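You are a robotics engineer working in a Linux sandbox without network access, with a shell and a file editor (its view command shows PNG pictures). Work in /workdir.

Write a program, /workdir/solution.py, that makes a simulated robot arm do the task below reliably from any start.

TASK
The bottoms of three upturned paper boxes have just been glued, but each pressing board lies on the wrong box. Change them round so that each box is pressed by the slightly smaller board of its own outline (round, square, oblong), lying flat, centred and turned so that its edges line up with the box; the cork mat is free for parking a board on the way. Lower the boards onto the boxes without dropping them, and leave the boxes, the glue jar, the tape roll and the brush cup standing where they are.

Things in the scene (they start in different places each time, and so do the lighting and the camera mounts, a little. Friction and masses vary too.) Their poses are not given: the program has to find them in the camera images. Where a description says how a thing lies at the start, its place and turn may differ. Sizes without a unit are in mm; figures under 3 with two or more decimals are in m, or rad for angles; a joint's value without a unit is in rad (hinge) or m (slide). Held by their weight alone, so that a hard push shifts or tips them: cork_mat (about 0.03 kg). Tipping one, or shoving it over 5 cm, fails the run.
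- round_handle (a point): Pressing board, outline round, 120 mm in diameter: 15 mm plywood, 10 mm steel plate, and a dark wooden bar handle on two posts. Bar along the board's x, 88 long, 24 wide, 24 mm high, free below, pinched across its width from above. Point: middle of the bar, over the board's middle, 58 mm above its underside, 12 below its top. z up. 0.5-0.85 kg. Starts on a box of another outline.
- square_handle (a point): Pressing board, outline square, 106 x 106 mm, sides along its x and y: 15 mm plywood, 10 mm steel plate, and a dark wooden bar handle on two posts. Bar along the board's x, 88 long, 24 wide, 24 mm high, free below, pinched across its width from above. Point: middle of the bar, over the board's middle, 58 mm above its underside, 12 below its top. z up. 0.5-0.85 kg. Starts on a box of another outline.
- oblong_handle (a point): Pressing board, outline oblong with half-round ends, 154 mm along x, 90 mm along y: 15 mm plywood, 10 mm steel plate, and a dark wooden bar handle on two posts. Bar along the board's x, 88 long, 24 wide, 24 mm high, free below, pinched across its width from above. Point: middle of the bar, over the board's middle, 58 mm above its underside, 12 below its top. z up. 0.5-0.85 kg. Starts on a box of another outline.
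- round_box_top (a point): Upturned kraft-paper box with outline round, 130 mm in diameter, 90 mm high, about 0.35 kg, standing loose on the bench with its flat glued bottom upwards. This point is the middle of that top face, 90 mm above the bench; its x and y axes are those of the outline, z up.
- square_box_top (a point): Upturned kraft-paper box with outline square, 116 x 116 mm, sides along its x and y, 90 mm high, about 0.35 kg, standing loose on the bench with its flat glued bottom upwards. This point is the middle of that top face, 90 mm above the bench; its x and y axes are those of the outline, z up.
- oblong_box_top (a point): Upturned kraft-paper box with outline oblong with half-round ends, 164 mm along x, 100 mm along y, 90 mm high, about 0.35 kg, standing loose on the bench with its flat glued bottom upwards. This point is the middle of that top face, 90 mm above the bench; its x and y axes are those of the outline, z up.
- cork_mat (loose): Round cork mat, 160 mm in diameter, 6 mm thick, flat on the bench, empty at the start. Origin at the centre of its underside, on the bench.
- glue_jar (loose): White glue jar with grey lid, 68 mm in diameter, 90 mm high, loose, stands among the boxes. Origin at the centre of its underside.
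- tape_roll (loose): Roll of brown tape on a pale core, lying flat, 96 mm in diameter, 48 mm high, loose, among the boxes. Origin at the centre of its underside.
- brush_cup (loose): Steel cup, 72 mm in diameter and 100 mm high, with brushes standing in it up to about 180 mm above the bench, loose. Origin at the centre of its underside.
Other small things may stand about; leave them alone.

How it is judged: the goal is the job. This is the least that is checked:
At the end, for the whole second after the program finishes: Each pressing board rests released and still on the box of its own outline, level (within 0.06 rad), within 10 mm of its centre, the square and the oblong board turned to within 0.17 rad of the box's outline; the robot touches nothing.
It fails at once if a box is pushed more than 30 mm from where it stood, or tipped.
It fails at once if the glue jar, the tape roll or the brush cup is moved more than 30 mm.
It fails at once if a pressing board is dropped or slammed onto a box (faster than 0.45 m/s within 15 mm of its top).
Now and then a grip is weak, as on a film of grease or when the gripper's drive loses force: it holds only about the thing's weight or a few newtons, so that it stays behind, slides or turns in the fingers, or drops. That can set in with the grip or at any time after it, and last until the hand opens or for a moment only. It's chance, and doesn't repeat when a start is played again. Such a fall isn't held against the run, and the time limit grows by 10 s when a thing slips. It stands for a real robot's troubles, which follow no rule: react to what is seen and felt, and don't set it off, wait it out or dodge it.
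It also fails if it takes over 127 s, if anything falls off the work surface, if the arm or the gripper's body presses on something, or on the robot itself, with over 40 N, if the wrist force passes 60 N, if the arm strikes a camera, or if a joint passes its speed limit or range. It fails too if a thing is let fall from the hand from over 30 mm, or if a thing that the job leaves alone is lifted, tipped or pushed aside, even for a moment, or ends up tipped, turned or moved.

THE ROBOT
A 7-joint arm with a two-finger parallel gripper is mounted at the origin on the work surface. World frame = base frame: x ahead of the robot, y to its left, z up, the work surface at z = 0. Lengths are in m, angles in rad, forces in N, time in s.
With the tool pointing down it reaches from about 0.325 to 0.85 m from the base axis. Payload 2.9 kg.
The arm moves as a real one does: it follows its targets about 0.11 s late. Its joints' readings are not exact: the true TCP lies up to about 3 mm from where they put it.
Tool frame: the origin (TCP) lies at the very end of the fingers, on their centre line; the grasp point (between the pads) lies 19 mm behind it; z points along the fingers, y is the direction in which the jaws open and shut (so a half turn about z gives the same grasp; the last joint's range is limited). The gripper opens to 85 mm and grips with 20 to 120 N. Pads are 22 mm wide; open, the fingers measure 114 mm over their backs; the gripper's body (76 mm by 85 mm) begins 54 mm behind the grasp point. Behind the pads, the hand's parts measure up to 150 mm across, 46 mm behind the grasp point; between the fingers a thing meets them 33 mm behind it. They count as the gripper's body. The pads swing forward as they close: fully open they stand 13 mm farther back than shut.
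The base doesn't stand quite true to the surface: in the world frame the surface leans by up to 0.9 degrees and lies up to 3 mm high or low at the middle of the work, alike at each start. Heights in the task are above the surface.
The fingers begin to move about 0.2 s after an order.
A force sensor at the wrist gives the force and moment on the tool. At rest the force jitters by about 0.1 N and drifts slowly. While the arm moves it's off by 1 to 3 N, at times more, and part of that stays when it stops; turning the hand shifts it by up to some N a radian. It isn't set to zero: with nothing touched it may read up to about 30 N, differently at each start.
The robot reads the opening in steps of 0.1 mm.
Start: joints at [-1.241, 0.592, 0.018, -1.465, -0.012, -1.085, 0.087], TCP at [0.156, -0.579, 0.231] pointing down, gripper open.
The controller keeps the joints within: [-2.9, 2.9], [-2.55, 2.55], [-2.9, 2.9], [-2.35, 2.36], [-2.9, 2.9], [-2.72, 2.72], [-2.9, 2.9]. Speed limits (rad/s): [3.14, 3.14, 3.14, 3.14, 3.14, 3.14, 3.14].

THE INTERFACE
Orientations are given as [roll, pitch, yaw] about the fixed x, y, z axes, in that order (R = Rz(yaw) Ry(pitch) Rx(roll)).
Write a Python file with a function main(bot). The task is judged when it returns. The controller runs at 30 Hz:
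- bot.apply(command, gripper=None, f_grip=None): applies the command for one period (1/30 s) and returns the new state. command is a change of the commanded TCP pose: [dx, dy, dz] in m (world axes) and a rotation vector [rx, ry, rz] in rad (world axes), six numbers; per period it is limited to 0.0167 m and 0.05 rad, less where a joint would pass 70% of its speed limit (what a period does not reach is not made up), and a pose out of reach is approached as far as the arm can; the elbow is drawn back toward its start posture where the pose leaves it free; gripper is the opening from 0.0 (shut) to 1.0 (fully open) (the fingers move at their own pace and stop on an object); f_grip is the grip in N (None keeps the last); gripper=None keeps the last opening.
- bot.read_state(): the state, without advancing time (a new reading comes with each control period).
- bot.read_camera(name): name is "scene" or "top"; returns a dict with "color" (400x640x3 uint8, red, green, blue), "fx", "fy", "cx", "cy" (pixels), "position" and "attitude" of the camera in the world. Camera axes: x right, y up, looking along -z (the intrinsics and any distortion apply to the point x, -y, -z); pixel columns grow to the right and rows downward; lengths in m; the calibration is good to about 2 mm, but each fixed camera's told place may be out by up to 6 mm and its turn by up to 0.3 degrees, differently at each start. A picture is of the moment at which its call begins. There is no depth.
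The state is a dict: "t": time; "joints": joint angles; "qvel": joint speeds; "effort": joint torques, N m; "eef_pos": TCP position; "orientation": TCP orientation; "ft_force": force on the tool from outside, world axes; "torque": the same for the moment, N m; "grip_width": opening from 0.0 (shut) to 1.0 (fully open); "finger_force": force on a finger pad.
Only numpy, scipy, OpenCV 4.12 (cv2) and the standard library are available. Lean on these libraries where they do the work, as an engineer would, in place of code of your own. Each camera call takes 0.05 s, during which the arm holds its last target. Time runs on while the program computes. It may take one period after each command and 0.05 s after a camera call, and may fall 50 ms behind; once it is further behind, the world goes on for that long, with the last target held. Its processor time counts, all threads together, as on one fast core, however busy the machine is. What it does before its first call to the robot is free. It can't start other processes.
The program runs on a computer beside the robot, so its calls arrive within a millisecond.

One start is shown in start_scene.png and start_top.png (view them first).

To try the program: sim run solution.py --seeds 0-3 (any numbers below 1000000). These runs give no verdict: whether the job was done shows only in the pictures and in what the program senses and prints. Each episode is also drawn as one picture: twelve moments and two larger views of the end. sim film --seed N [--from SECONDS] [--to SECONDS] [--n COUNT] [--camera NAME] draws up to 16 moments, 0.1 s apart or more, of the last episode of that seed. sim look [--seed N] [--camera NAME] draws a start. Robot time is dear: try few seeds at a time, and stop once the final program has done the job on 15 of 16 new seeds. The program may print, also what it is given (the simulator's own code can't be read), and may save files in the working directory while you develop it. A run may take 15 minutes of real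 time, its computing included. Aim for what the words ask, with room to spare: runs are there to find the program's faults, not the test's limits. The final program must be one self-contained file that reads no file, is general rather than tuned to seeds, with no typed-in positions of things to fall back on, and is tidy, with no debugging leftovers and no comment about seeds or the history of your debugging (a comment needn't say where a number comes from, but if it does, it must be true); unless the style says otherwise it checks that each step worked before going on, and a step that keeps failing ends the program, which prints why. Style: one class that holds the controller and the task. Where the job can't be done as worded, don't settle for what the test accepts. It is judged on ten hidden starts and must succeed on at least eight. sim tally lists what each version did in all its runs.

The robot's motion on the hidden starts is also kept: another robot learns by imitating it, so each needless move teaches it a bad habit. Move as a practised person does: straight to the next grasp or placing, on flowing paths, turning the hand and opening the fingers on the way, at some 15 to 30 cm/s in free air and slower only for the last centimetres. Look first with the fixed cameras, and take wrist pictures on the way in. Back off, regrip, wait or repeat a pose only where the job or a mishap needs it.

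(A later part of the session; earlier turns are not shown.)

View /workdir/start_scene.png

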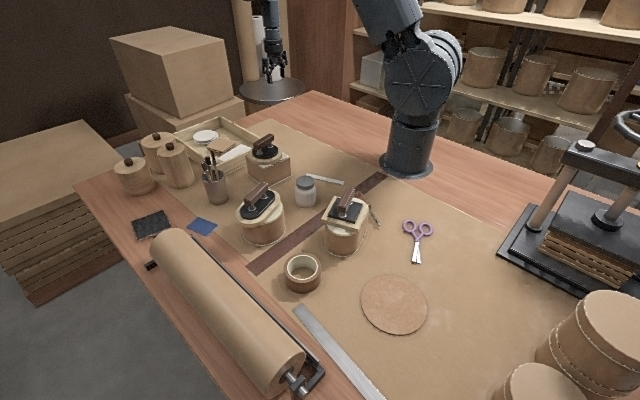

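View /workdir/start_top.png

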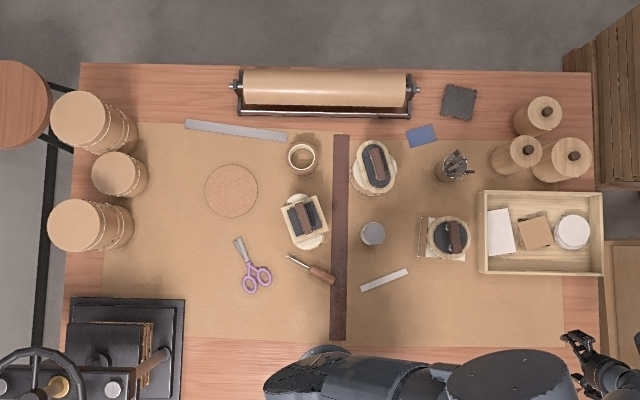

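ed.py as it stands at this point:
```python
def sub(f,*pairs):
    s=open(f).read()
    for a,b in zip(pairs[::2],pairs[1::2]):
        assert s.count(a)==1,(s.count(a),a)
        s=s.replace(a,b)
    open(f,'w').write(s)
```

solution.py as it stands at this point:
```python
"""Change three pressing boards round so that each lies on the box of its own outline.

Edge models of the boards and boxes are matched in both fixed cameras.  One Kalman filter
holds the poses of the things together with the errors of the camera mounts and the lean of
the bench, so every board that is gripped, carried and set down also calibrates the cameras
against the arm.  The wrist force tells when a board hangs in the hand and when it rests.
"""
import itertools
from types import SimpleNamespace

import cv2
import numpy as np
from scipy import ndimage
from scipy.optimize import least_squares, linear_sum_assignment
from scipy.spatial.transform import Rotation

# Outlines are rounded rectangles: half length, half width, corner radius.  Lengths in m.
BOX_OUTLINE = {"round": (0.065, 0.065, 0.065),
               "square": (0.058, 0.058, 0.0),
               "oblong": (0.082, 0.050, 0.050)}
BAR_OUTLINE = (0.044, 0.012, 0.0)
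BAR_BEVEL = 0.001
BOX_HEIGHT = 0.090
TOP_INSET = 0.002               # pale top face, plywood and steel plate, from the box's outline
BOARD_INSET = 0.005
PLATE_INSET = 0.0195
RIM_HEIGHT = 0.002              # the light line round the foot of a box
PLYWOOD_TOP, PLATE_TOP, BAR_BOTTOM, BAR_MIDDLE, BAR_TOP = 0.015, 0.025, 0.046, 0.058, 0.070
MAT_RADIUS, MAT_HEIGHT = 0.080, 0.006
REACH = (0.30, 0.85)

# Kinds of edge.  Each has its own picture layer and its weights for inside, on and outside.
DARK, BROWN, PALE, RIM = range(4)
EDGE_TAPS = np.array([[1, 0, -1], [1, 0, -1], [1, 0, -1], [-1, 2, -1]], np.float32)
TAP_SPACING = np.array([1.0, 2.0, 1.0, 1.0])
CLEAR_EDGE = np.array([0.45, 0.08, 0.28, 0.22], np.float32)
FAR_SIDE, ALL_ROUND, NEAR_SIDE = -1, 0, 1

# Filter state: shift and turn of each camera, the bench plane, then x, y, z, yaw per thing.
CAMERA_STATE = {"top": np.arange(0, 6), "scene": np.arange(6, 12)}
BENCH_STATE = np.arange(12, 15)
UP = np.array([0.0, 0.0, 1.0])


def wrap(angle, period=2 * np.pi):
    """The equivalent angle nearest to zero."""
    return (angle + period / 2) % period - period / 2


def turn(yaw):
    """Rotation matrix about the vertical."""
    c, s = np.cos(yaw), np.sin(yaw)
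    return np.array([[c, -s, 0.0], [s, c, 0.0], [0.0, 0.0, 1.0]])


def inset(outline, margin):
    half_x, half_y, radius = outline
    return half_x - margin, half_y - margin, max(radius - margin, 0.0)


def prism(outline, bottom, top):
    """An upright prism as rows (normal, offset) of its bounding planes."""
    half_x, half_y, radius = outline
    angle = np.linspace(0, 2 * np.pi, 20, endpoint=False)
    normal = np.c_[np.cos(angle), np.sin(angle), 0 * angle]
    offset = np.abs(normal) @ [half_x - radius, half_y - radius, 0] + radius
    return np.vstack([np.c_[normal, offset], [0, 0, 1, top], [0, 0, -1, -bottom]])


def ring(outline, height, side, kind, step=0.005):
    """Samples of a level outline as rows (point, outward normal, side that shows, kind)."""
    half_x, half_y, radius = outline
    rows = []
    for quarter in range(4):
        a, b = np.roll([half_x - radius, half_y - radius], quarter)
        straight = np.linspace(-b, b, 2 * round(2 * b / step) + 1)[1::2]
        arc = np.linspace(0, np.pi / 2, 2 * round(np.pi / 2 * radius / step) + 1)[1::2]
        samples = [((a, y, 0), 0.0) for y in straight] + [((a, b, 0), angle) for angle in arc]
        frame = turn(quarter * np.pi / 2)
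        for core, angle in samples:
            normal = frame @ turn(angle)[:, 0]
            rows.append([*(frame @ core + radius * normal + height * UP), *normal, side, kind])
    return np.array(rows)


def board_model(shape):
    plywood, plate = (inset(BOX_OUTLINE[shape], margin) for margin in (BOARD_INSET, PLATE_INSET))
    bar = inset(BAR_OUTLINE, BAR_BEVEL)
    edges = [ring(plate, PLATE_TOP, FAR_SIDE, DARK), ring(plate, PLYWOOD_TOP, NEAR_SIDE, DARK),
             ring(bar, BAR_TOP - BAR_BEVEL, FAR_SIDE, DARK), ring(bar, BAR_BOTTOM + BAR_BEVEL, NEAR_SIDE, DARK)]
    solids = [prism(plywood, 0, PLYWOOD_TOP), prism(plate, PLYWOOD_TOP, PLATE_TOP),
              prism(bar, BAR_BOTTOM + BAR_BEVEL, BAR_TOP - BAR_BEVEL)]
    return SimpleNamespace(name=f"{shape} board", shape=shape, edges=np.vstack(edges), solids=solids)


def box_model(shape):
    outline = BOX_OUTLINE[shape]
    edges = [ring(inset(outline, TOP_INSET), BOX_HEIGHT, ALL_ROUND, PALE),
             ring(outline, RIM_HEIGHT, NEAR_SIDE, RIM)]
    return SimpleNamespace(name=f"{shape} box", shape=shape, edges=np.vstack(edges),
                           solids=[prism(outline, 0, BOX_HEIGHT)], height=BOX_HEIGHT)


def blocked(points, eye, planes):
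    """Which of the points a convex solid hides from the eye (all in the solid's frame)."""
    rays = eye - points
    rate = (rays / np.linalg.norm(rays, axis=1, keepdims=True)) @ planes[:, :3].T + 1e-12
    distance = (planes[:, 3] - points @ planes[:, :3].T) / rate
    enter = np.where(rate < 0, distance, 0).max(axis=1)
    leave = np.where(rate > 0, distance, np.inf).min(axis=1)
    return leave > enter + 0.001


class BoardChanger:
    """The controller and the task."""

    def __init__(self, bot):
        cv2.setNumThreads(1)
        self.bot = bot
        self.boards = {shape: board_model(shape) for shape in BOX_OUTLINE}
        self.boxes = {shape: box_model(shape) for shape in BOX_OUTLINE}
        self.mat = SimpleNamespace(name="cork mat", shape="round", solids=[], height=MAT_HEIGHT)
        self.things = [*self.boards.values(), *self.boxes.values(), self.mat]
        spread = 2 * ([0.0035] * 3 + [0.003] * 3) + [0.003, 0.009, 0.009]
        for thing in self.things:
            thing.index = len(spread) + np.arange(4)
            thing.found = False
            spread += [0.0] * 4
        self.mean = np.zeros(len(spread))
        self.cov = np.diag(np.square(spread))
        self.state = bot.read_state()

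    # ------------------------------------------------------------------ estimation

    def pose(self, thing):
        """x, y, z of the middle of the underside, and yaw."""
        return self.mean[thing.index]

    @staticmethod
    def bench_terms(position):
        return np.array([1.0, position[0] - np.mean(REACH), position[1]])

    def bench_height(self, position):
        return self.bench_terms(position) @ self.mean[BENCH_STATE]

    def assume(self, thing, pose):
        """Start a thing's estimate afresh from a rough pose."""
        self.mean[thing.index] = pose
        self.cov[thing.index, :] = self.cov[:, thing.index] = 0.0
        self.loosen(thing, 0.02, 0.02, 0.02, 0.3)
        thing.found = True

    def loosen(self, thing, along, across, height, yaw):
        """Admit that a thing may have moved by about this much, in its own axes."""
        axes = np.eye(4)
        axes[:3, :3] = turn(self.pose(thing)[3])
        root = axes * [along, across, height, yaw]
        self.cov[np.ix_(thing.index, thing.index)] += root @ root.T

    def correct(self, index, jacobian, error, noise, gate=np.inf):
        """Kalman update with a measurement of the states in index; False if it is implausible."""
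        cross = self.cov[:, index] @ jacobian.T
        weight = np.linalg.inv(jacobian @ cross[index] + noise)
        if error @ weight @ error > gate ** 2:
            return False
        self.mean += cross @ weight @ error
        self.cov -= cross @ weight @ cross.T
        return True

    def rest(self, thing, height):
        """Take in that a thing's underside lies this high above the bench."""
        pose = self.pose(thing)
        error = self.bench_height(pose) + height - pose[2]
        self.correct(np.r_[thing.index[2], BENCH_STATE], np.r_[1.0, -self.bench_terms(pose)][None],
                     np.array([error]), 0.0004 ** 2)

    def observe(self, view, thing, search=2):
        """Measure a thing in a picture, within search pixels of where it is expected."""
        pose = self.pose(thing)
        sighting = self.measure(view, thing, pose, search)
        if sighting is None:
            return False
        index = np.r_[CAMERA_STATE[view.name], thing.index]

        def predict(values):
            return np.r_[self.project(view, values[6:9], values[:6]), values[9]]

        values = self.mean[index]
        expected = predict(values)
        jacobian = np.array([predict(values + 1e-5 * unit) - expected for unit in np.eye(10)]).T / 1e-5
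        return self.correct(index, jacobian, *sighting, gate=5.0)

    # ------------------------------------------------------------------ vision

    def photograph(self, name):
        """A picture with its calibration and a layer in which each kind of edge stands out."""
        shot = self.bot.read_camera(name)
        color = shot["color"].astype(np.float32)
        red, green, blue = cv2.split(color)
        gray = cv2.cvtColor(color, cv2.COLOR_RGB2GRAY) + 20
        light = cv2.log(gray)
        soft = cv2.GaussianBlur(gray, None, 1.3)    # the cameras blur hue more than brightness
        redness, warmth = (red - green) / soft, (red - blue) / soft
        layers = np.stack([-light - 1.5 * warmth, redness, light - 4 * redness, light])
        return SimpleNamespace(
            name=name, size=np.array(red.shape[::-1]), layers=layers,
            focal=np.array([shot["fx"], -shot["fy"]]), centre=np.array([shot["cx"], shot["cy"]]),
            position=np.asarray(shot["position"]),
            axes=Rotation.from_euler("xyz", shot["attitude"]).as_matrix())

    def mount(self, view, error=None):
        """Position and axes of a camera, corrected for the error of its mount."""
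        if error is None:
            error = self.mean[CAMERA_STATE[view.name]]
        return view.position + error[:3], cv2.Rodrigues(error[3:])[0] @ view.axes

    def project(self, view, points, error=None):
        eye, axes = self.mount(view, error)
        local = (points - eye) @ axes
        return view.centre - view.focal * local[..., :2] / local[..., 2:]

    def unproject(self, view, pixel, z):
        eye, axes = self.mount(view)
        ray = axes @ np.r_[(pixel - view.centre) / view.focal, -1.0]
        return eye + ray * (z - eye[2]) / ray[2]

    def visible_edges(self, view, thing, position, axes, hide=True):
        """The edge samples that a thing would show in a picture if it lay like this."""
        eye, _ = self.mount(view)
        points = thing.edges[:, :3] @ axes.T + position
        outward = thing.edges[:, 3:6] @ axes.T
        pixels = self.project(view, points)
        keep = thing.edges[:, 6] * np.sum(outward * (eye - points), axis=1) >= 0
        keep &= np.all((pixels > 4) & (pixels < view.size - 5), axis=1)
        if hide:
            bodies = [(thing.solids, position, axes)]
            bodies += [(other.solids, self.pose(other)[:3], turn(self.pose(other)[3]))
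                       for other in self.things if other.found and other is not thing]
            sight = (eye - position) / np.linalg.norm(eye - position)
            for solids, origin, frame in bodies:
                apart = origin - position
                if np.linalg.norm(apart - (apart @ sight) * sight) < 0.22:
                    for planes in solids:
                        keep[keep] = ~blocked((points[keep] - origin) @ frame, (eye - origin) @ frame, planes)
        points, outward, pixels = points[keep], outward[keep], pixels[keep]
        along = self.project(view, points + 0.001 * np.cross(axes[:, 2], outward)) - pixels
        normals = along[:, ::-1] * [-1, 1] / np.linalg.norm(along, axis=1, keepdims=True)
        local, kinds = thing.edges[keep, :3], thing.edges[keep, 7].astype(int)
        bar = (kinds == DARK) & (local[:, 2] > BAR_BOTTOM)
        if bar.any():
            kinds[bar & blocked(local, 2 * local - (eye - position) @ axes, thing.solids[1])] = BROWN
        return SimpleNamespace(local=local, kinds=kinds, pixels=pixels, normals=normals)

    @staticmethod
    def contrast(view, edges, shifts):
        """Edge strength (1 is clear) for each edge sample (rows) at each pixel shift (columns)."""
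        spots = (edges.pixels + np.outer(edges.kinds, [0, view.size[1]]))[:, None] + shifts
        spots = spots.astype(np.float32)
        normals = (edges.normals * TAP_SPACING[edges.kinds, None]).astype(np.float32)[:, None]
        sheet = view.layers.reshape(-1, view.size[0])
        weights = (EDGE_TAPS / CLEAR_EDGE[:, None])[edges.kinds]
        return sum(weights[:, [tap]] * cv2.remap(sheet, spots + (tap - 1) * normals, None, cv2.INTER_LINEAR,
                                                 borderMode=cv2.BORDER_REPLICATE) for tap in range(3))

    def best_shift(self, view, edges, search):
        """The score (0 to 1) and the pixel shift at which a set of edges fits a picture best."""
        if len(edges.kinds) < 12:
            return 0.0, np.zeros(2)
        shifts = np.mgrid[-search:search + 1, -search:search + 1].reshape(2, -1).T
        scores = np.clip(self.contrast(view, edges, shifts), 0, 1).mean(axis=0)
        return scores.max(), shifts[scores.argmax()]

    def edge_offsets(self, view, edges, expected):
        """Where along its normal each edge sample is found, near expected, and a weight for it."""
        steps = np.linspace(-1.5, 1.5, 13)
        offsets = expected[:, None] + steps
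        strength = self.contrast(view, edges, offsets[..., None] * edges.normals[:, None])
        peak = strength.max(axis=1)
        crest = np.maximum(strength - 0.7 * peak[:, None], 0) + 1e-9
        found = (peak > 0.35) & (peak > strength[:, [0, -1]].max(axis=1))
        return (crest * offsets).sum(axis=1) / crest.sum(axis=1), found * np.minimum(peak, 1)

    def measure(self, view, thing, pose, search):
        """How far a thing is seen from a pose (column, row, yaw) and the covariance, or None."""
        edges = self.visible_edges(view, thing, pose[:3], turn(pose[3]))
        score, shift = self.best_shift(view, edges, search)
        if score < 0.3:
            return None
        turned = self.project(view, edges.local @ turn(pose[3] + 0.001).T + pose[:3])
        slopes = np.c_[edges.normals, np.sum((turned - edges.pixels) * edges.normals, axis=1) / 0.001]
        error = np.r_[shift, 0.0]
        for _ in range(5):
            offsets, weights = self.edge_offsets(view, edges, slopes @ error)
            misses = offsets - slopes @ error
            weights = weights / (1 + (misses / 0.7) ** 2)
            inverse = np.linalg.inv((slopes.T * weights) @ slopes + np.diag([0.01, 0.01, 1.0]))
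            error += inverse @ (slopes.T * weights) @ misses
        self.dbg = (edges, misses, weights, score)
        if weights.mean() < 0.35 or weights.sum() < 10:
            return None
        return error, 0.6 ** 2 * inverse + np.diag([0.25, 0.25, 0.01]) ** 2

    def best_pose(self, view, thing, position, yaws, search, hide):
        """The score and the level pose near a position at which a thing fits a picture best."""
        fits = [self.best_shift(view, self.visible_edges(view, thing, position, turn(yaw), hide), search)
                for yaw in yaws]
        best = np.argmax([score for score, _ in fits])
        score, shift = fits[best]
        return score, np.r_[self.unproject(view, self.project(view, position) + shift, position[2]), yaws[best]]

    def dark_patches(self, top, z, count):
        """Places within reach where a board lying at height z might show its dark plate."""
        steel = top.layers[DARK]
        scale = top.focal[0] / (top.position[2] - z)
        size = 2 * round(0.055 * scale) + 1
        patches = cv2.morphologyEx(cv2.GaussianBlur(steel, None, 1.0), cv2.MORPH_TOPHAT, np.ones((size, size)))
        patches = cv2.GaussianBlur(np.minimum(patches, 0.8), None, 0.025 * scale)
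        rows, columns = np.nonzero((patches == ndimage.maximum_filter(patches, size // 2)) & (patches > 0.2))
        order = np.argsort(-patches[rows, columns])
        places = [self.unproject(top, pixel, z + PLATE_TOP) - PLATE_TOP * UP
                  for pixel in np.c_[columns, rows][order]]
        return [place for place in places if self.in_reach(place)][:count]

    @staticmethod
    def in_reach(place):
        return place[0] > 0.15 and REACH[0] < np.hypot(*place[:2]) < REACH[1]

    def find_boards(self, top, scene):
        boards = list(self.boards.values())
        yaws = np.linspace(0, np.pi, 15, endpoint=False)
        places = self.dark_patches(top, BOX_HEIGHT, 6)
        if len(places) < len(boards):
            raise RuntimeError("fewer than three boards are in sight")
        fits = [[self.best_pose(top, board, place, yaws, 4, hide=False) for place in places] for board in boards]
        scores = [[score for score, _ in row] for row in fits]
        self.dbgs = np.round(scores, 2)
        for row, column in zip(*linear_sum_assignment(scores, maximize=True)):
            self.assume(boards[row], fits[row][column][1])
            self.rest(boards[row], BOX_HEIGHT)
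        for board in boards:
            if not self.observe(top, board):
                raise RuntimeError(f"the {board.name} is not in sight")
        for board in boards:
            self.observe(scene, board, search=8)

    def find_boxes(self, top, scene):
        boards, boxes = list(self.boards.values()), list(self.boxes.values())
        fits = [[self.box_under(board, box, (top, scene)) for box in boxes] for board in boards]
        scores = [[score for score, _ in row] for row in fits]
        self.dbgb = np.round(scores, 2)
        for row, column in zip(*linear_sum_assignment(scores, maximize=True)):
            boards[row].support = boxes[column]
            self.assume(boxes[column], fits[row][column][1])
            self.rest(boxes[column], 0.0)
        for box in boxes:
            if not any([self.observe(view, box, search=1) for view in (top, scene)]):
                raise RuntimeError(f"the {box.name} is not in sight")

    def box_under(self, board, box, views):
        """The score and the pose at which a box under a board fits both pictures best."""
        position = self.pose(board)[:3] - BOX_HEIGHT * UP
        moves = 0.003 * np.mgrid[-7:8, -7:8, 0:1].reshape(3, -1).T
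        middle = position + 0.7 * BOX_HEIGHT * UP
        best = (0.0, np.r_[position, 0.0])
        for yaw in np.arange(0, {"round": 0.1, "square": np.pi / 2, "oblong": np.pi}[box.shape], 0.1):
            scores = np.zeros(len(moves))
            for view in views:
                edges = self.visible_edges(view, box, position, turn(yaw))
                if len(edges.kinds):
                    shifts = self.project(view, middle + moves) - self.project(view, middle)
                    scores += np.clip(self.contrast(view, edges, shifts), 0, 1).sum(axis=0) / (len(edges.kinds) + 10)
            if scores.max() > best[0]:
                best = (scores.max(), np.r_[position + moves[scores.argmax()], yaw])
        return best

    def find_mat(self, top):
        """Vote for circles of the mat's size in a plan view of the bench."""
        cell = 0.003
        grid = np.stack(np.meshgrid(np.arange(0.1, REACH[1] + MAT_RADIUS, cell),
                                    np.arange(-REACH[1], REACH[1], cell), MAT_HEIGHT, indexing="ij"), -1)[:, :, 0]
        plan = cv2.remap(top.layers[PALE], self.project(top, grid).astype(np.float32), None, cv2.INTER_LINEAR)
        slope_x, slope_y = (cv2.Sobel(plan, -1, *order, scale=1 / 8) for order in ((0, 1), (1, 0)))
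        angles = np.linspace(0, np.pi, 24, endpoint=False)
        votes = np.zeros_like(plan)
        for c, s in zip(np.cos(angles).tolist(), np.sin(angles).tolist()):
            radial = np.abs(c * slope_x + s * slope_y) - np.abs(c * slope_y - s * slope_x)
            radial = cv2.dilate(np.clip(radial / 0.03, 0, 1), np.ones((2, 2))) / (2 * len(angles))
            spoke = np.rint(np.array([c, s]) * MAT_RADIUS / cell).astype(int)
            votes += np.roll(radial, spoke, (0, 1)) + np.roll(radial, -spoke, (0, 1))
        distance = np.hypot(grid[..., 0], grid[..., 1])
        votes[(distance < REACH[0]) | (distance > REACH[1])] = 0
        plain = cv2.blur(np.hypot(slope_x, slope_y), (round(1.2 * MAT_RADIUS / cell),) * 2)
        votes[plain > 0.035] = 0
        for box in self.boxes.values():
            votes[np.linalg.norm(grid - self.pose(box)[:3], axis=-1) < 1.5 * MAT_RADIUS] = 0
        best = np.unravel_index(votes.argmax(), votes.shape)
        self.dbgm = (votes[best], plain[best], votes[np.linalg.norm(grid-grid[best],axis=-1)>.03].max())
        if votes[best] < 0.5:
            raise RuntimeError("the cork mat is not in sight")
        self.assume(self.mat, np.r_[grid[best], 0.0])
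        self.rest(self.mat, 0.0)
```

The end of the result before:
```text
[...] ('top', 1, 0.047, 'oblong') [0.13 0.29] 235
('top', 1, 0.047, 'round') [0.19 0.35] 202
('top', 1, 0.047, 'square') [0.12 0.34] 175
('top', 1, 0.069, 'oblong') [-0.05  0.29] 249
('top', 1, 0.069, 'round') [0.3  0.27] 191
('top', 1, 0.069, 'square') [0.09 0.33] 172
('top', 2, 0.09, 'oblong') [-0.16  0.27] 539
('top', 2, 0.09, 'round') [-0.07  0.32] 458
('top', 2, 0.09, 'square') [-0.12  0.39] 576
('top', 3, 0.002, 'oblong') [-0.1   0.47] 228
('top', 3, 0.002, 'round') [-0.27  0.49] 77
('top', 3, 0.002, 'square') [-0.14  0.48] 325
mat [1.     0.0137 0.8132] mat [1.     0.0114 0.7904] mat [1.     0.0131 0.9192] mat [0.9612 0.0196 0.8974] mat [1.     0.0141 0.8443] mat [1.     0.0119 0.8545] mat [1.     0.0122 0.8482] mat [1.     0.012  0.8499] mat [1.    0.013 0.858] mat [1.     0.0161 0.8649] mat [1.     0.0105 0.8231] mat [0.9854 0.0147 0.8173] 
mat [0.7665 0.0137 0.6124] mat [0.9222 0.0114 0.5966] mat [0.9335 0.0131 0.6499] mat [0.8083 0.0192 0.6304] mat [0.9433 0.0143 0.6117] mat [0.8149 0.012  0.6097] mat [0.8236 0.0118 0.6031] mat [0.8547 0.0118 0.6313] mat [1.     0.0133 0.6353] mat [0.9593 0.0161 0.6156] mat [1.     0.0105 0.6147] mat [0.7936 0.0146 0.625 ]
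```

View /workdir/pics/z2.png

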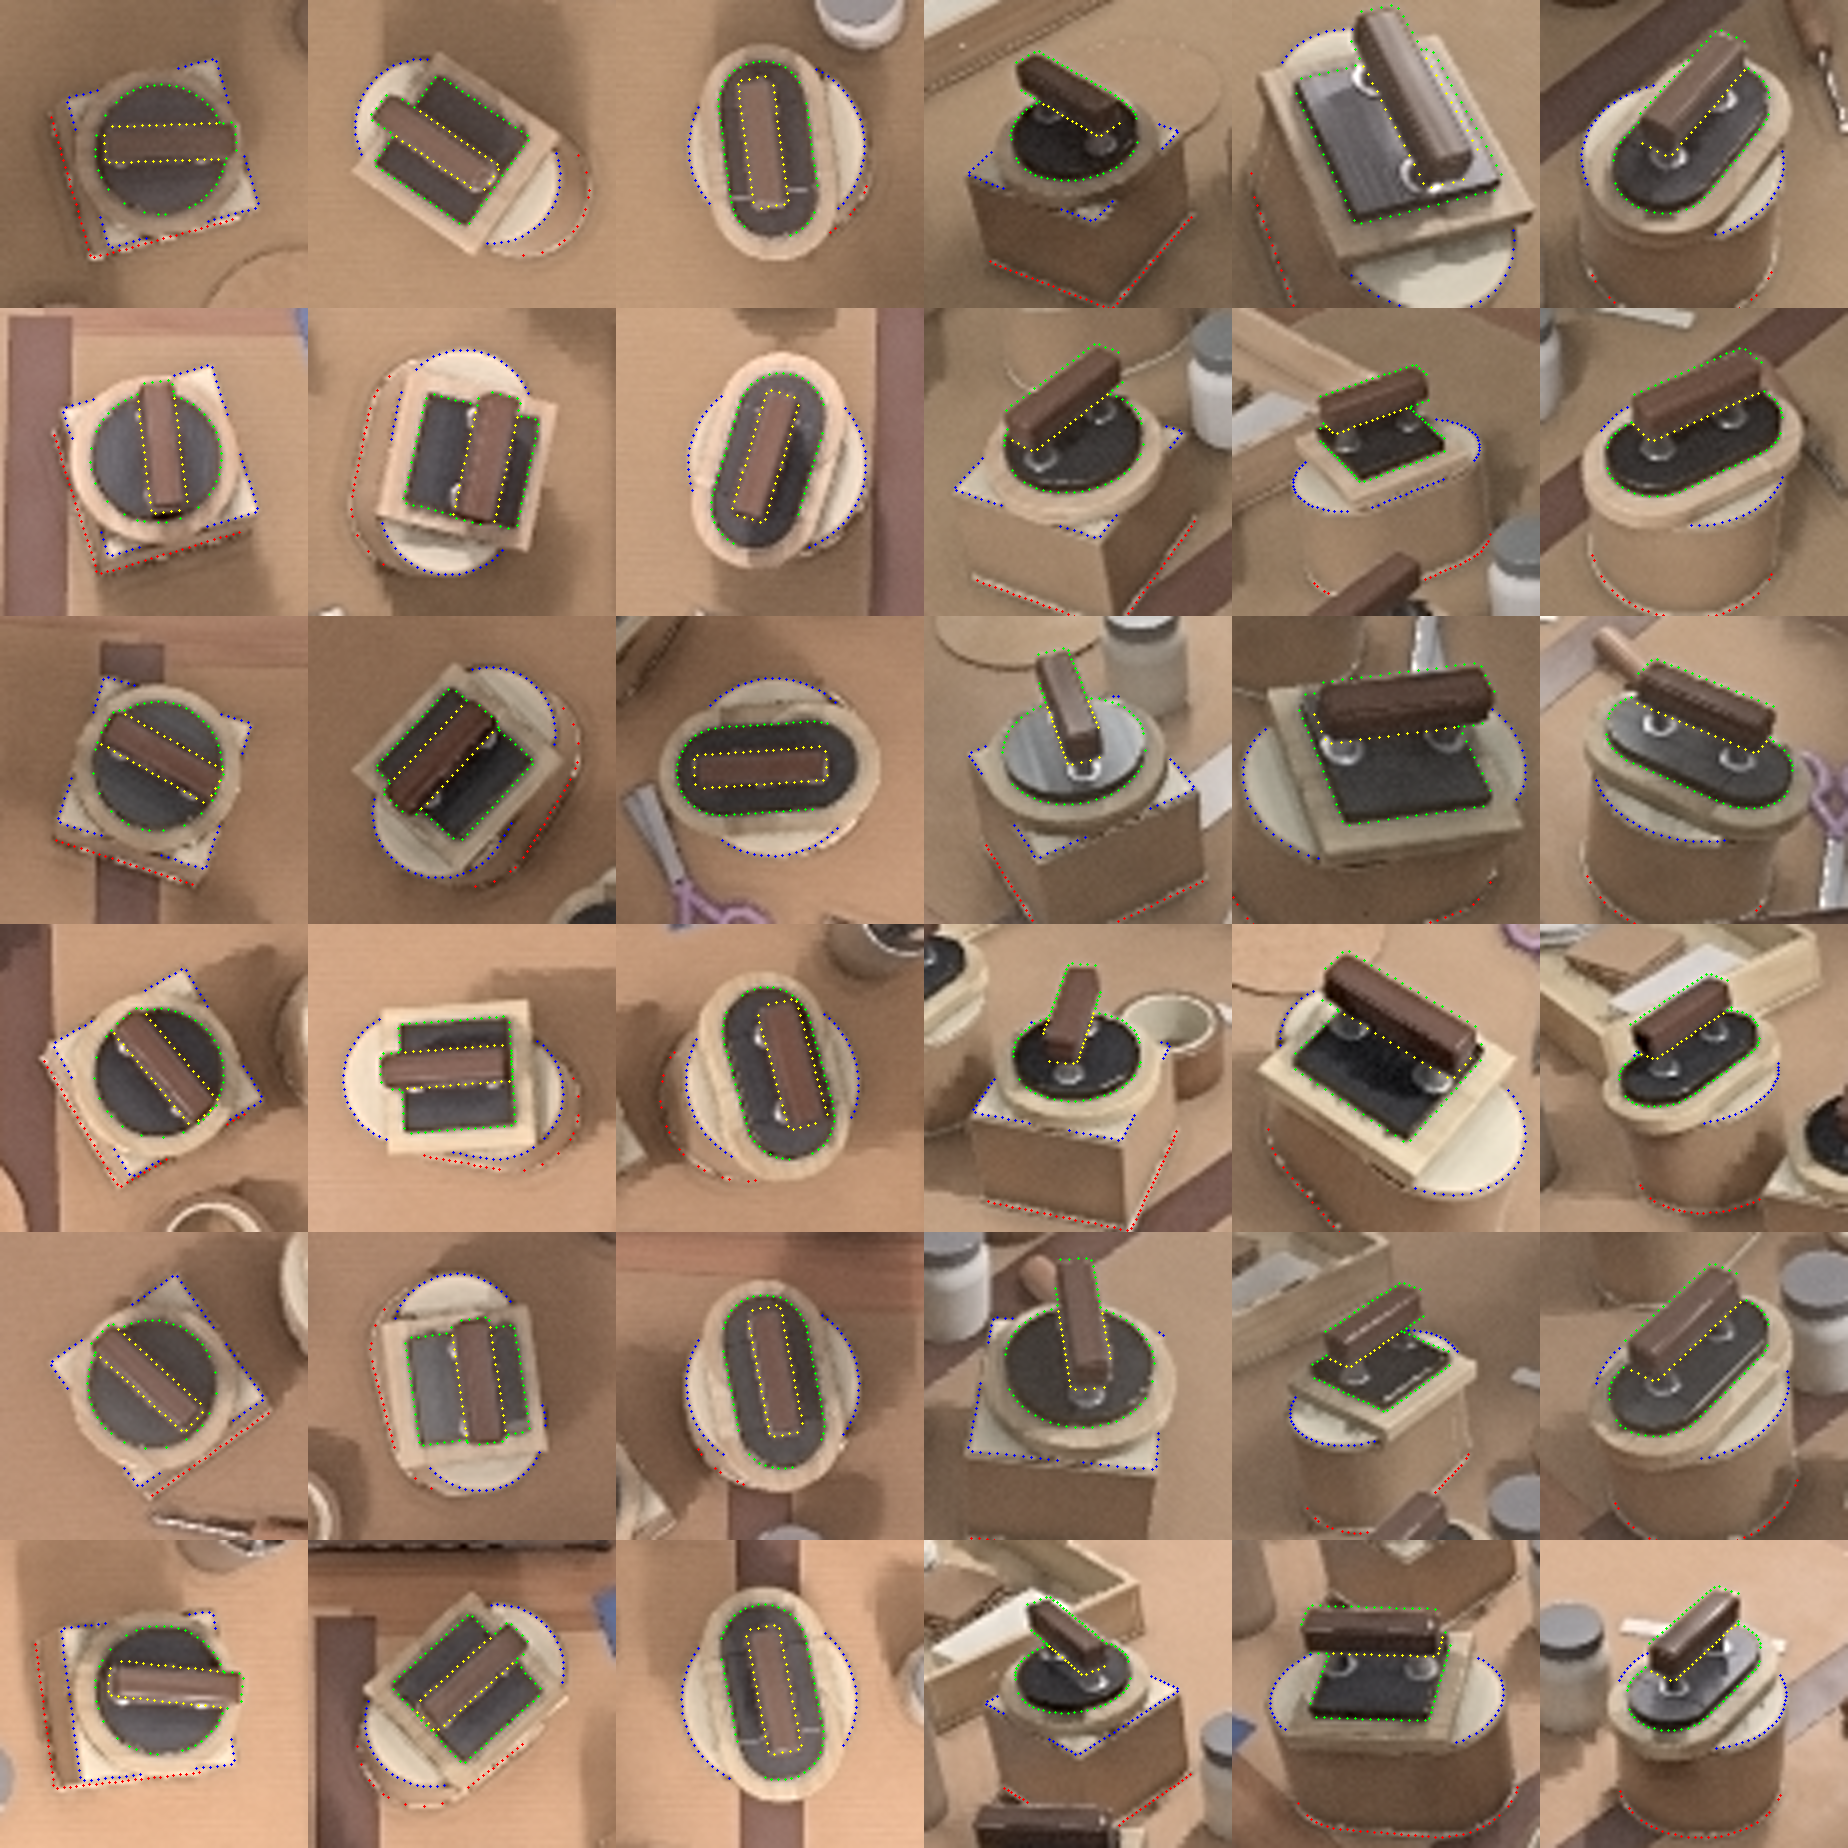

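```bash
cd /workdir; python3 - <<'E'
from ed import sub
sub('p_head.py','solids=[prism(outline, 0, BOX_HEIGHT)]','solids=[prism(inset(outline, TOP_INSET), 0, BOX_HEIGHT)]','BAR_BEVEL = 0.001','BAR_BEVEL = 0.0013',
'REACH = (0.30, 0.85)\n','''REACH = (0.30, 0.85)
SYMMETRY = {"round": 1e-3, "square": np.pi / 2, "oblong": np.pi}

PERIOD = 1 / 30
FULL_OPENING = 0.085
OPENING = 0.058
GRIP_FORCE = 80.0
GRASP_HEIGHT = 0.037            # finger tips over a board's underside
CRUISE_HEIGHT = 0.205           # finger tips or a carried board over the bench: clears the brushes
SPEED, CREEP, ACCELERATION, TURN_RATE = 0.28, 0.025, 0.7, 1.2
WRIST_RANGE = 2.6
''')
sub('p_see.py','radial / 0.03','radial / 0.045','''            sight = (eye''','''            bodies.append((self.hand_solids, self.tcp()[:3], turn(self.tcp()[3])))
            sight = (eye''','sight) < 0.22:','sight) < 0.22 or solids is self.hand_solids:')
sub('p_init.py','''        self.state = bot.read_state()
''','''        self.hand_solids = [prism((0.016, 0.032, 0.0), -0.003, 0.04), prism((0.022, 0.068, 0.0), 0.035, 0.11),
                            prism((0.045, 0.05, 0.04), 0.07, 0.20), prism((0.08, 0.08, 0.08), 0.18, 0.50)]
        self.state = bot.read_state()
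        self.target = self.tcp()
        self.opening = FULL_OPENING
        self.held = None

''')
E
cat > p_act.py <<'E'
    # ------------------------------------------------------------------ motion

    def tcp(self):
        """The hand's pose: x, y, z, yaw, and its lean about the world's x and y."""
        axes = Rotation.from_euler("xyz", self.state["orientation"])
        lean = Rotation.align_vectors(axes.apply(-UP), UP)[0]
        heading = (lean.inv() * axes).apply([1, 0, 0])
        return np.r_[self.state["eef_pos"], np.arctan2(heading[1], heading[0]), lean.as_rotvec()[:2]]

    @staticmethod
    def attitude(pose):
        return Rotation.from_rotvec([*pose[4:], 0.0]) * Rotation.from_rotvec(pose[3] * UP)

    def step(self, pose=None):
        pose = self.target if pose is None else pose
        spin = (self.attitude(pose) * self.attitude(self.target).inv()).as_rotvec()
        self.state = self.bot.apply(np.r_[pose[:3] - self.target[:3], spin],
                                    gripper=self.opening / FULL_OPENING, f_grip=GRIP_FORCE)
        self.target = pose

    def route(self, goal, cruise, creep=0.0):
        """Poses, one per period, along an arch: up to the cruising height, across and down."""
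        start = self.target
        cruise = max(cruise, start[2], goal[2])
        span = np.linalg.norm(goal[:2] - start[:2])
        bend = min(0.5, 0.08 / (span + 1e-6))
        rise, fall = min(0.07, cruise - start[2]), min(0.07, cruise - goal[2])
        u = np.linspace(0, 1, 60)
        share = np.r_[0 * u, bend * u ** 2, bend + (1 - 2 * bend) * u, 1 - bend * (1 - u) ** 2, 1 + 0 * u]
        z = np.r_[start[2] + (cruise - rise - start[2]) * u, cruise - rise * (1 - u) ** 2, cruise + 0 * u,
                  cruise - fall * u ** 2, goal[2] + (cruise - fall - goal[2]) * (1 - u)]
        eased = share ** 2 * (3 - 2 * share)
        path = np.c_[start[:2] + np.outer(share, goal[:2] - start[:2]), z,
                     start[3:] + np.outer(eased, goal[3:] - start[3:])]
        return self.timed(path, creep)

    @staticmethod
    def timed(path, creep=0.0):
        """Resample a path to one pose per period, creeping over its last stretch."""
        steps = np.diff(path, axis=0)
        length = np.r_[0, np.cumsum(np.maximum(np.linalg.norm(steps[:, :3], axis=1) + 1e-9,
                                               np.linalg.norm(steps[:, 3:], axis=1) * SPEED / TURN_RATE))]
        gone = np.linspace(0, length[-1], 1000)
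        braking = CREEP ** 2 + 2 * ACCELERATION * np.maximum(length[-1] - creep - gone, 0)
        speed = np.minimum(SPEED, np.sqrt(np.minimum(CREEP ** 2 + 2 * ACCELERATION * gone, braking)))
        times = np.r_[0, np.cumsum(2 * np.diff(gone) / (speed[1:] + speed[:-1]))]
        gone = np.interp(np.arange(-PERIOD, times[-1] + 3 * PERIOD, PERIOD), times, gone)
        poses = np.array([np.interp(gone, length, column) for column in path.T]).T
        return ndimage.uniform_filter1d(poses, 5, axis=0, mode="nearest")

    def nearest_yaw(self, position, yaw, period):
        """The equivalent yaw that takes the least turning and keeps the last joint in range."""
        bearing = np.arctan2(position[1], position[0])
        yaws = yaw + period * np.arange(np.ceil((bearing - WRIST_RANGE - yaw) / period),
                                        (bearing + WRIST_RANGE - yaw) / period)
        return yaws[np.abs(yaws - self.target[3]).argmin()]

    # ------------------------------------------------------------------ task

    def look(self):
        for name in ("scene", "top"):
            view = self.photograph(name)
            print(name, [int(self.observe(view, t)) for t in self.things[:6]])
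            self.step()

    def follow_hand(self):
        board, now = self.held, self.tcp()[:4]
        motion = np.eye(4)
        motion[:3, :3] = turn(now[3] - self.anchor[3])
        self.mean[board.index] = now + motion @ (self.pose(board) - self.anchor)
        self.cov[board.index, :] = motion @ self.cov[board.index, :]
        self.cov[:, board.index] = self.cov[:, board.index] @ motion.T
        self.loosen(board, 0.001, 0.001, 0.001, 0.01)
        self.anchor = now

    def pick(self, board):
        pose = self.pose(board)
        self.opening = OPENING
        goal = np.r_[pose[:3] + GRASP_HEIGHT * UP, self.nearest_yaw(pose, pose[3], np.pi), 0, 0]
        for p in self.route(goal, CRUISE_HEIGHT + 0.02):
            self.step(p)
        self.opening = 0.0
        for _ in range(25):
            self.step()
        hand = self.tcp()[:4]
        print('pick', board.name, self.state['t'], 'track', self.tcp() - goal, self.state['grip_width'] * 85)
        self.loosen(board, 0.001, 0.005, 0.0003, 0.05)
        self.loosen(board.support, 0.002, 0.002, 0, 0.02)
        across = np.r_[turn(hand[3])[:, 1], 0]
        self.correct(board.index, np.array([across, [0, 0, 0, 1]]),
                     np.array([across @ (hand - pose), wrap(hand[3] - pose[3], np.pi)]), np.diag([0.0012, 0.01]) ** 2)
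        self.held, self.anchor = board, hand
        self.look()
        print('   in hand', (self.pose(board) - hand)[:3] @ turn(hand[3]), 'moved', self.pose(board) - pose)

    def place(self, board, support):
        offset = (self.pose(board) - self.anchor)[:3] @ turn(self.anchor[3])
        pose = self.pose(support)
        yaw = self.nearest_yaw(pose, pose[3], SYMMETRY[support.shape])
        goal = np.r_[pose[:3] + (support.height - 0.012) * UP - turn(yaw) @ offset, yaw, 0, 0]
        forces = []
        for p in self.route(goal, CRUISE_HEIGHT - offset[2], 0.019):
            self.step(p)
            forces.append(self.state["ft_force"][2])
            if len(forces) > 30 and p[2] < goal[2] + 0.03 and forces[-1] > np.median(forces[-20:]) + 3.5:
                break
        for _ in range(6):
            self.step()
        self.follow_hand()
        self.rest(board, support.height)
        print('place', self.state['t'], self.tcp() - goal, self.tcp() - self.target)
        self.look()
        print('   off', self.pose(board) - self.pose(support), self.mean[:15])
        self.opening = OPENING
        for _ in range(14):
            self.step()
        self.held, board.support = None, support
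        self.loosen(board, 0.0005, 0.0005, 0, 0.005)

    def run(self):
        top, scene = self.photograph("top"), self.photograph("scene")
        self.find_boards(top, scene)
        self.find_boxes(top, scene)
        self.find_mat(top)
        first = min(self.boards.values(), key=lambda b: np.linalg.norm(self.pose(b)[:2] - self.target[:2]))
        second = self.boards[first.support.shape]
        third = self.boards[second.support.shape]
        for board, support in [(first, self.mat)] + [(b, self.boxes[b.shape]) for b in (second, third, first)]:
            self.pick(board)
            self.place(board, support)
        for p in self.route(self.target + [0, 0, 0.07, 0, 0, 0], 0):
            self.step(p)


def main(bot):
    BoardChanger(bot).run()
E
cat > p_dev.py <<'E'


# ---- development harness
import pickle, traceback, glob
np.set_printoptions(precision=4, suppress=True, linewidth=200)
class Rec:
    def __init__(s, bot): s.bot=bot; s.log=[]; s.pics=[]; s.c=None
    def read_state(s): return s.bot.read_state()
    def apply(s, cmd, gripper=None, f_grip=None):
        st=s.bot.apply(cmd, gripper=gripper, f_grip=f_grip); s.log.append((np.array(cmd), gripper, st)); return st
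    def read_camera(s, n):
        p=s.bot.read_camera(n); s.pics.append((n, p, s.c.state, s.c.mean.copy())); return p
def main(bot):
    r=Rec(bot); c=r.c=BoardChanger(r)
    try: c.run()
    except Exception: print(traceback.format_exc())
    print('END t', round(c.state['t'],1)); n=len(r.log)
    c.opening=OPENING
    for p in c.route(np.r_[0.3,-0.55,0.3,c.nearest_yaw([0.3,-0.55],0,1e-3),0,0], 0.3): c.step(p)
    for p in c.route(np.r_[0.1,-0.58,0.3,c.nearest_yaw([0.1,-0.58],0,1e-3),0,0], 0.3): c.step(p)
    vs=[c.photograph(k) for k in ('top','scene')]
    name='data/r_%.5f.pkl'%vs[0].position[0]
    pickle.dump(dict(log=r.log[:n],pics=r.pics),open(name,'wb'))
    for t in c.things[:6]: c.loosen(t,.01,.01,0,.2)
    seen=[[int(c.observe(v,t,2)) for t in c.things[:6]] for v in vs]
    print('FINAL',name,seen,['%s %.1fmm %.3f'%(k,1000*np.linalg.norm((c.pose(b)-c.pose(c.boxes[k]))[:2]),wrap((c.pose(b)-c.pose(c.boxes[k]))[3],SYMMETRY[k])) for k,b in c.boards.items()])
E
echo 'cat p_head.py p_init.py p_see.py p_act.py > solution.py; cat solution.py p_dev.py > dev.py' > mk; sh mk; time sim run dev.py --seeds 0-1
```

```text
seed 0: ran (35.99 s, 0.66 s of it while the program computed)
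  peaks (forces smoothed over 0.04 s; joint_speed as a share of its limit): {'wrist_N': 55.48, 'joint_speed': 0.36}
  printed:
    pick round board 3.6583 track [ 0.0009 -0.0017  0.0075 -0.0035 -0.0086  0.0001] 22.59765807962529
    scene [1, 1, 1, 1, 1, 1]
    top [0, 1, 1, 1, 1, 1]
       in hand [-0.0013 -0.0003 -0.0446] moved [ 0.0011 -0.0004 -0.0001 -0.0021]
    place 7.7583 [-0.0011 -0.0014  0.0087 -0.0003 -0.0093  0.0046] [-0.0011 -0.0014  0.0081 -0.0003 -0.0093  0.0046]
    scene [1, 1, 1, 1, 1, 1]
    top [0, 0, 1, 1, 1, 1]
       off [-0.0022 -0.0049  0.0059  1.2366] [-0.0028 -0.001   0.002  -0.0017  0.0007  0.0015  0.0054  0.0005 -0.0023 -0.0007 -0.0008  0.0009  0.0004  0.0025 -0.0056]
    pick square board 11.225 track [-0.0003 -0.0027  0.0072  0.0013 -0.0119 -0.0047] 22.59765807962529
    scene [1, 1, 1, 1, 1, 1]
    top [1, 1, 1, 1, 1, 1]
       in hand [-0.0026 -0.     -0.0439] moved [-0.0009 -0.0001  0.0003  0.0026]
    place 15.5917 [ 0.0001 -0.001   0.0136 -0.0026 -0.0084  0.0002] [ 0.0001 -0.001   0.0091 -0.0026 -0.0084  0.0002]
    scene [1, 1, 1, 1, 1, 1]
    top [1, 1, 1, 1, 1, 1]
       off [ 0.0001  0.0021  0.0903 -0.0161] [-0.0038 -0.0013  0.0033 -0.0023  0.0004  0.0025  0.0064  0.0012 -0.0022 -0.0012 -0.      0.0012 -0.0004  0.0023 -0.0069]
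    pick oblong board 19.1917 track [ 0.     -0.0017  0.0075  0.0002 -0.0116 -0.0049] 22.59765807962529
    scene [1, 0, 1, 1, 0, 1]
    top [1, 1, 0, 0, 1, 1]
       in hand [-0.0021 -0.0003 -0.0442] moved [-0.0008  0.0002  0.0003 -0.004 ]
    place 22.6583 [ 0.0004 -0.0016  0.012   0.0002 -0.0116 -0.0054] [ 0.0004 -0.0016  0.0092  0.0002 -0.0116 -0.0054]
    scene [1, 1, 1, 1, 1, 1]
    top [1, 1, 1, 1, 1, 1]
       off [ 0.0002 -0.0017  0.0903 -0.0032] [-0.0039 -0.0007  0.0026 -0.0024 -0.      0.0025  0.0068  0.0013 -0.0021 -0.0012  0.0003  0.001  -0.0001  0.0025 -0.007 ]
    pick round board 26.1583 track [-0.0001 -0.0004  0.0074 -0.0022 -0.0066  0.0031] 22.59765807962529
    scene [1, 1, 1, 1, 1, 1]
    top [0, 1, 0, 1, 1, 1]
       in hand [-0.0002 -0.     -0.0444] moved [-0.     -0.0002  0.     -0.0006]
    place 29.2583 [ 0.0002 -0.0019  0.0124  0.0002 -0.01    0.0025] [ 0.0002 -0.0019  0.0086  0.0002 -0.01    0.0025]
    scene [1, 0, 1, 1, 0, 1]
    top [0, 1, 1, 0, 1, 1]
       off [ 0.0013 -0.0021  0.09    1.0009] [-0.0042 -0.0004  0.0023 -0.0027 -0.0002  0.0025  0.0067  0.0013 -0.0019 -0.0012  0.0001  0.0007 -0.      0.0028 -0.0069]
    END t 30.6
    FINAL data/r_0.40460.pkl [[1, 1, 1, 1, 1, 1], [1, 1, 1, 1, 1, 1]] ['round 2.7mm 0.000', 'square 3.2mm -0.001', 'oblong 1.9mm 0.011']
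seed 1: ran (36.6 s, 0.67 s of it while the program computed)
  peaks (forces smoothed over 0.04 s; joint_speed as a share of its limit): {'wrist_N': 53.94, 'joint_speed': 0.26}
  printed:
    pick oblong board 3.7 track [ 0.0002 -0.0018  0.0072  0.     -0.012  -0.003 ] 22.726053864168616
    scene [1, 1, 1, 0, 1, 1]
    top [1, 1, 0, 0, 1, 1]
       in hand [-0.0005 -0.0001 -0.0448] moved [ 0.0001 -0.0013 -0.0006 -0.0061]
    place 8.6667 [-0.0004 -0.0015  0.0083 -0.0007 -0.0112 -0.0017] [-0.0004 -0.0015  0.008  -0.0007 -0.0112 -0.0017]
    scene [1, 1, 1, 1, 1, 1]
    top [1, 1, 1, 1, 1, 1]
       off [-0.0005 -0.0048  0.006   1.6934] [ 0.0017 -0.002   0.0011 -0.0037 -0.0018  0.001   0.0014  0.0033  0.0029 -0.0003  0.0021 -0.001  -0.0024  0.0045 -0.0066]
    pick round board 12.4333 track [ 0.0003 -0.0003  0.0076 -0.0028 -0.005   0.0037] 22.726053864168616
    scene [1, 1, 1, 1, 1, 1]
    top [0, 1, 1, 1, 1, 1]
       in hand [ 0.0008 -0.0004 -0.0444] moved [-0.0005 -0.0009  0.0003 -0.0105]
    place 16.0 [ 0.0001 -0.002   0.0126 -0.0008 -0.0083  0.0028] [ 0.0001 -0.002   0.0092 -0.0008 -0.0083  0.0028]
    scene [1, 1, 1, 1, 1, 1]
    top [0, 1, 1, 0, 1, 1]
       off [-0.0011 -0.0018  0.0903  0.9171] [ 0.0016 -0.0035  0.0014 -0.0039 -0.0026  0.0012  0.0018  0.0031  0.0016 -0.0024  0.0031  0.0002 -0.0018  0.006  -0.0068]
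    pick square board 19.1 track [-0.0001 -0.0012  0.0073  0.0016 -0.0104  0.0073] 22.726053864168616
    scene [1, 1, 1, 1, 1, 1]
    top [1, 0, 1, 0, 1, 0]
       in hand [-0.0005 -0.0004 -0.0446] moved [-0.0001 -0.0006 -0.0004  0.0015]
    place 22.2667 [-0.0001 -0.0013  0.0113 -0.0002 -0.0093  0.0022] [-0.0001 -0.0013  0.0089 -0.0002 -0.0093  0.0022]
    scene [1, 1, 1, 1, 1, 1]
    top [1, 0, 1, 1, 1, 1]
       off [-0.0004 -0.0012  0.0897 -0.0044] [ 0.0014 -0.0043  0.0019 -0.0036 -0.0028  0.0002  0.0016  0.0038  0.0008 -0.0041  0.0032  0.0007 -0.0016  0.0064 -0.0068]
    pick oblong board 26.0333 track [ 0.0009 -0.0018  0.0084  0.0016 -0.0117 -0.0058] 22.59765807962529
    scene [1, 1, 1, 1, 1, 1]
    top [1, 1, 1, 1, 1, 1]
       in hand [-0.0018  0.     -0.045 ] moved [0.0007 0.0001 0.0004 0.0022]
    place 30.3667 [ 0.0001 -0.0021  0.0125 -0.0008 -0.0074  0.0059] [ 0.0001 -0.0021  0.0088 -0.0008 -0.0074  0.0059]
    scene [1, 1, 1, 1, 1, 1]
    top [1, 1, 0, 0, 1, 0]
       off [-0.0002 -0.0016  0.0899  0.0073] [ 0.001  -0.0047  0.0018 -0.0036 -0.0031  0.0003  0.0017  0.0041  0.0003 -0.0049  0.0039  0.0009 -0.0013  0.0073 -0.007 ]
    END t 31.7
    FINAL data/r_0.38705.pkl [[1, 1, 1, 1, 1, 1], [1, 1, 1, 0, 1, 1]] ['round 5.4mm 0.000', 'square 2.0mm -0.005', 'oblong 0.8mm -0.021']
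seed 0 drawn, picture: /workdir/pics/film_14_0.png
seed 1 drawn, picture: /workdir/pics/film_14_1.png
2 run

real	0m44.120s
user	0m0.018s
sys	0m0.017s
```

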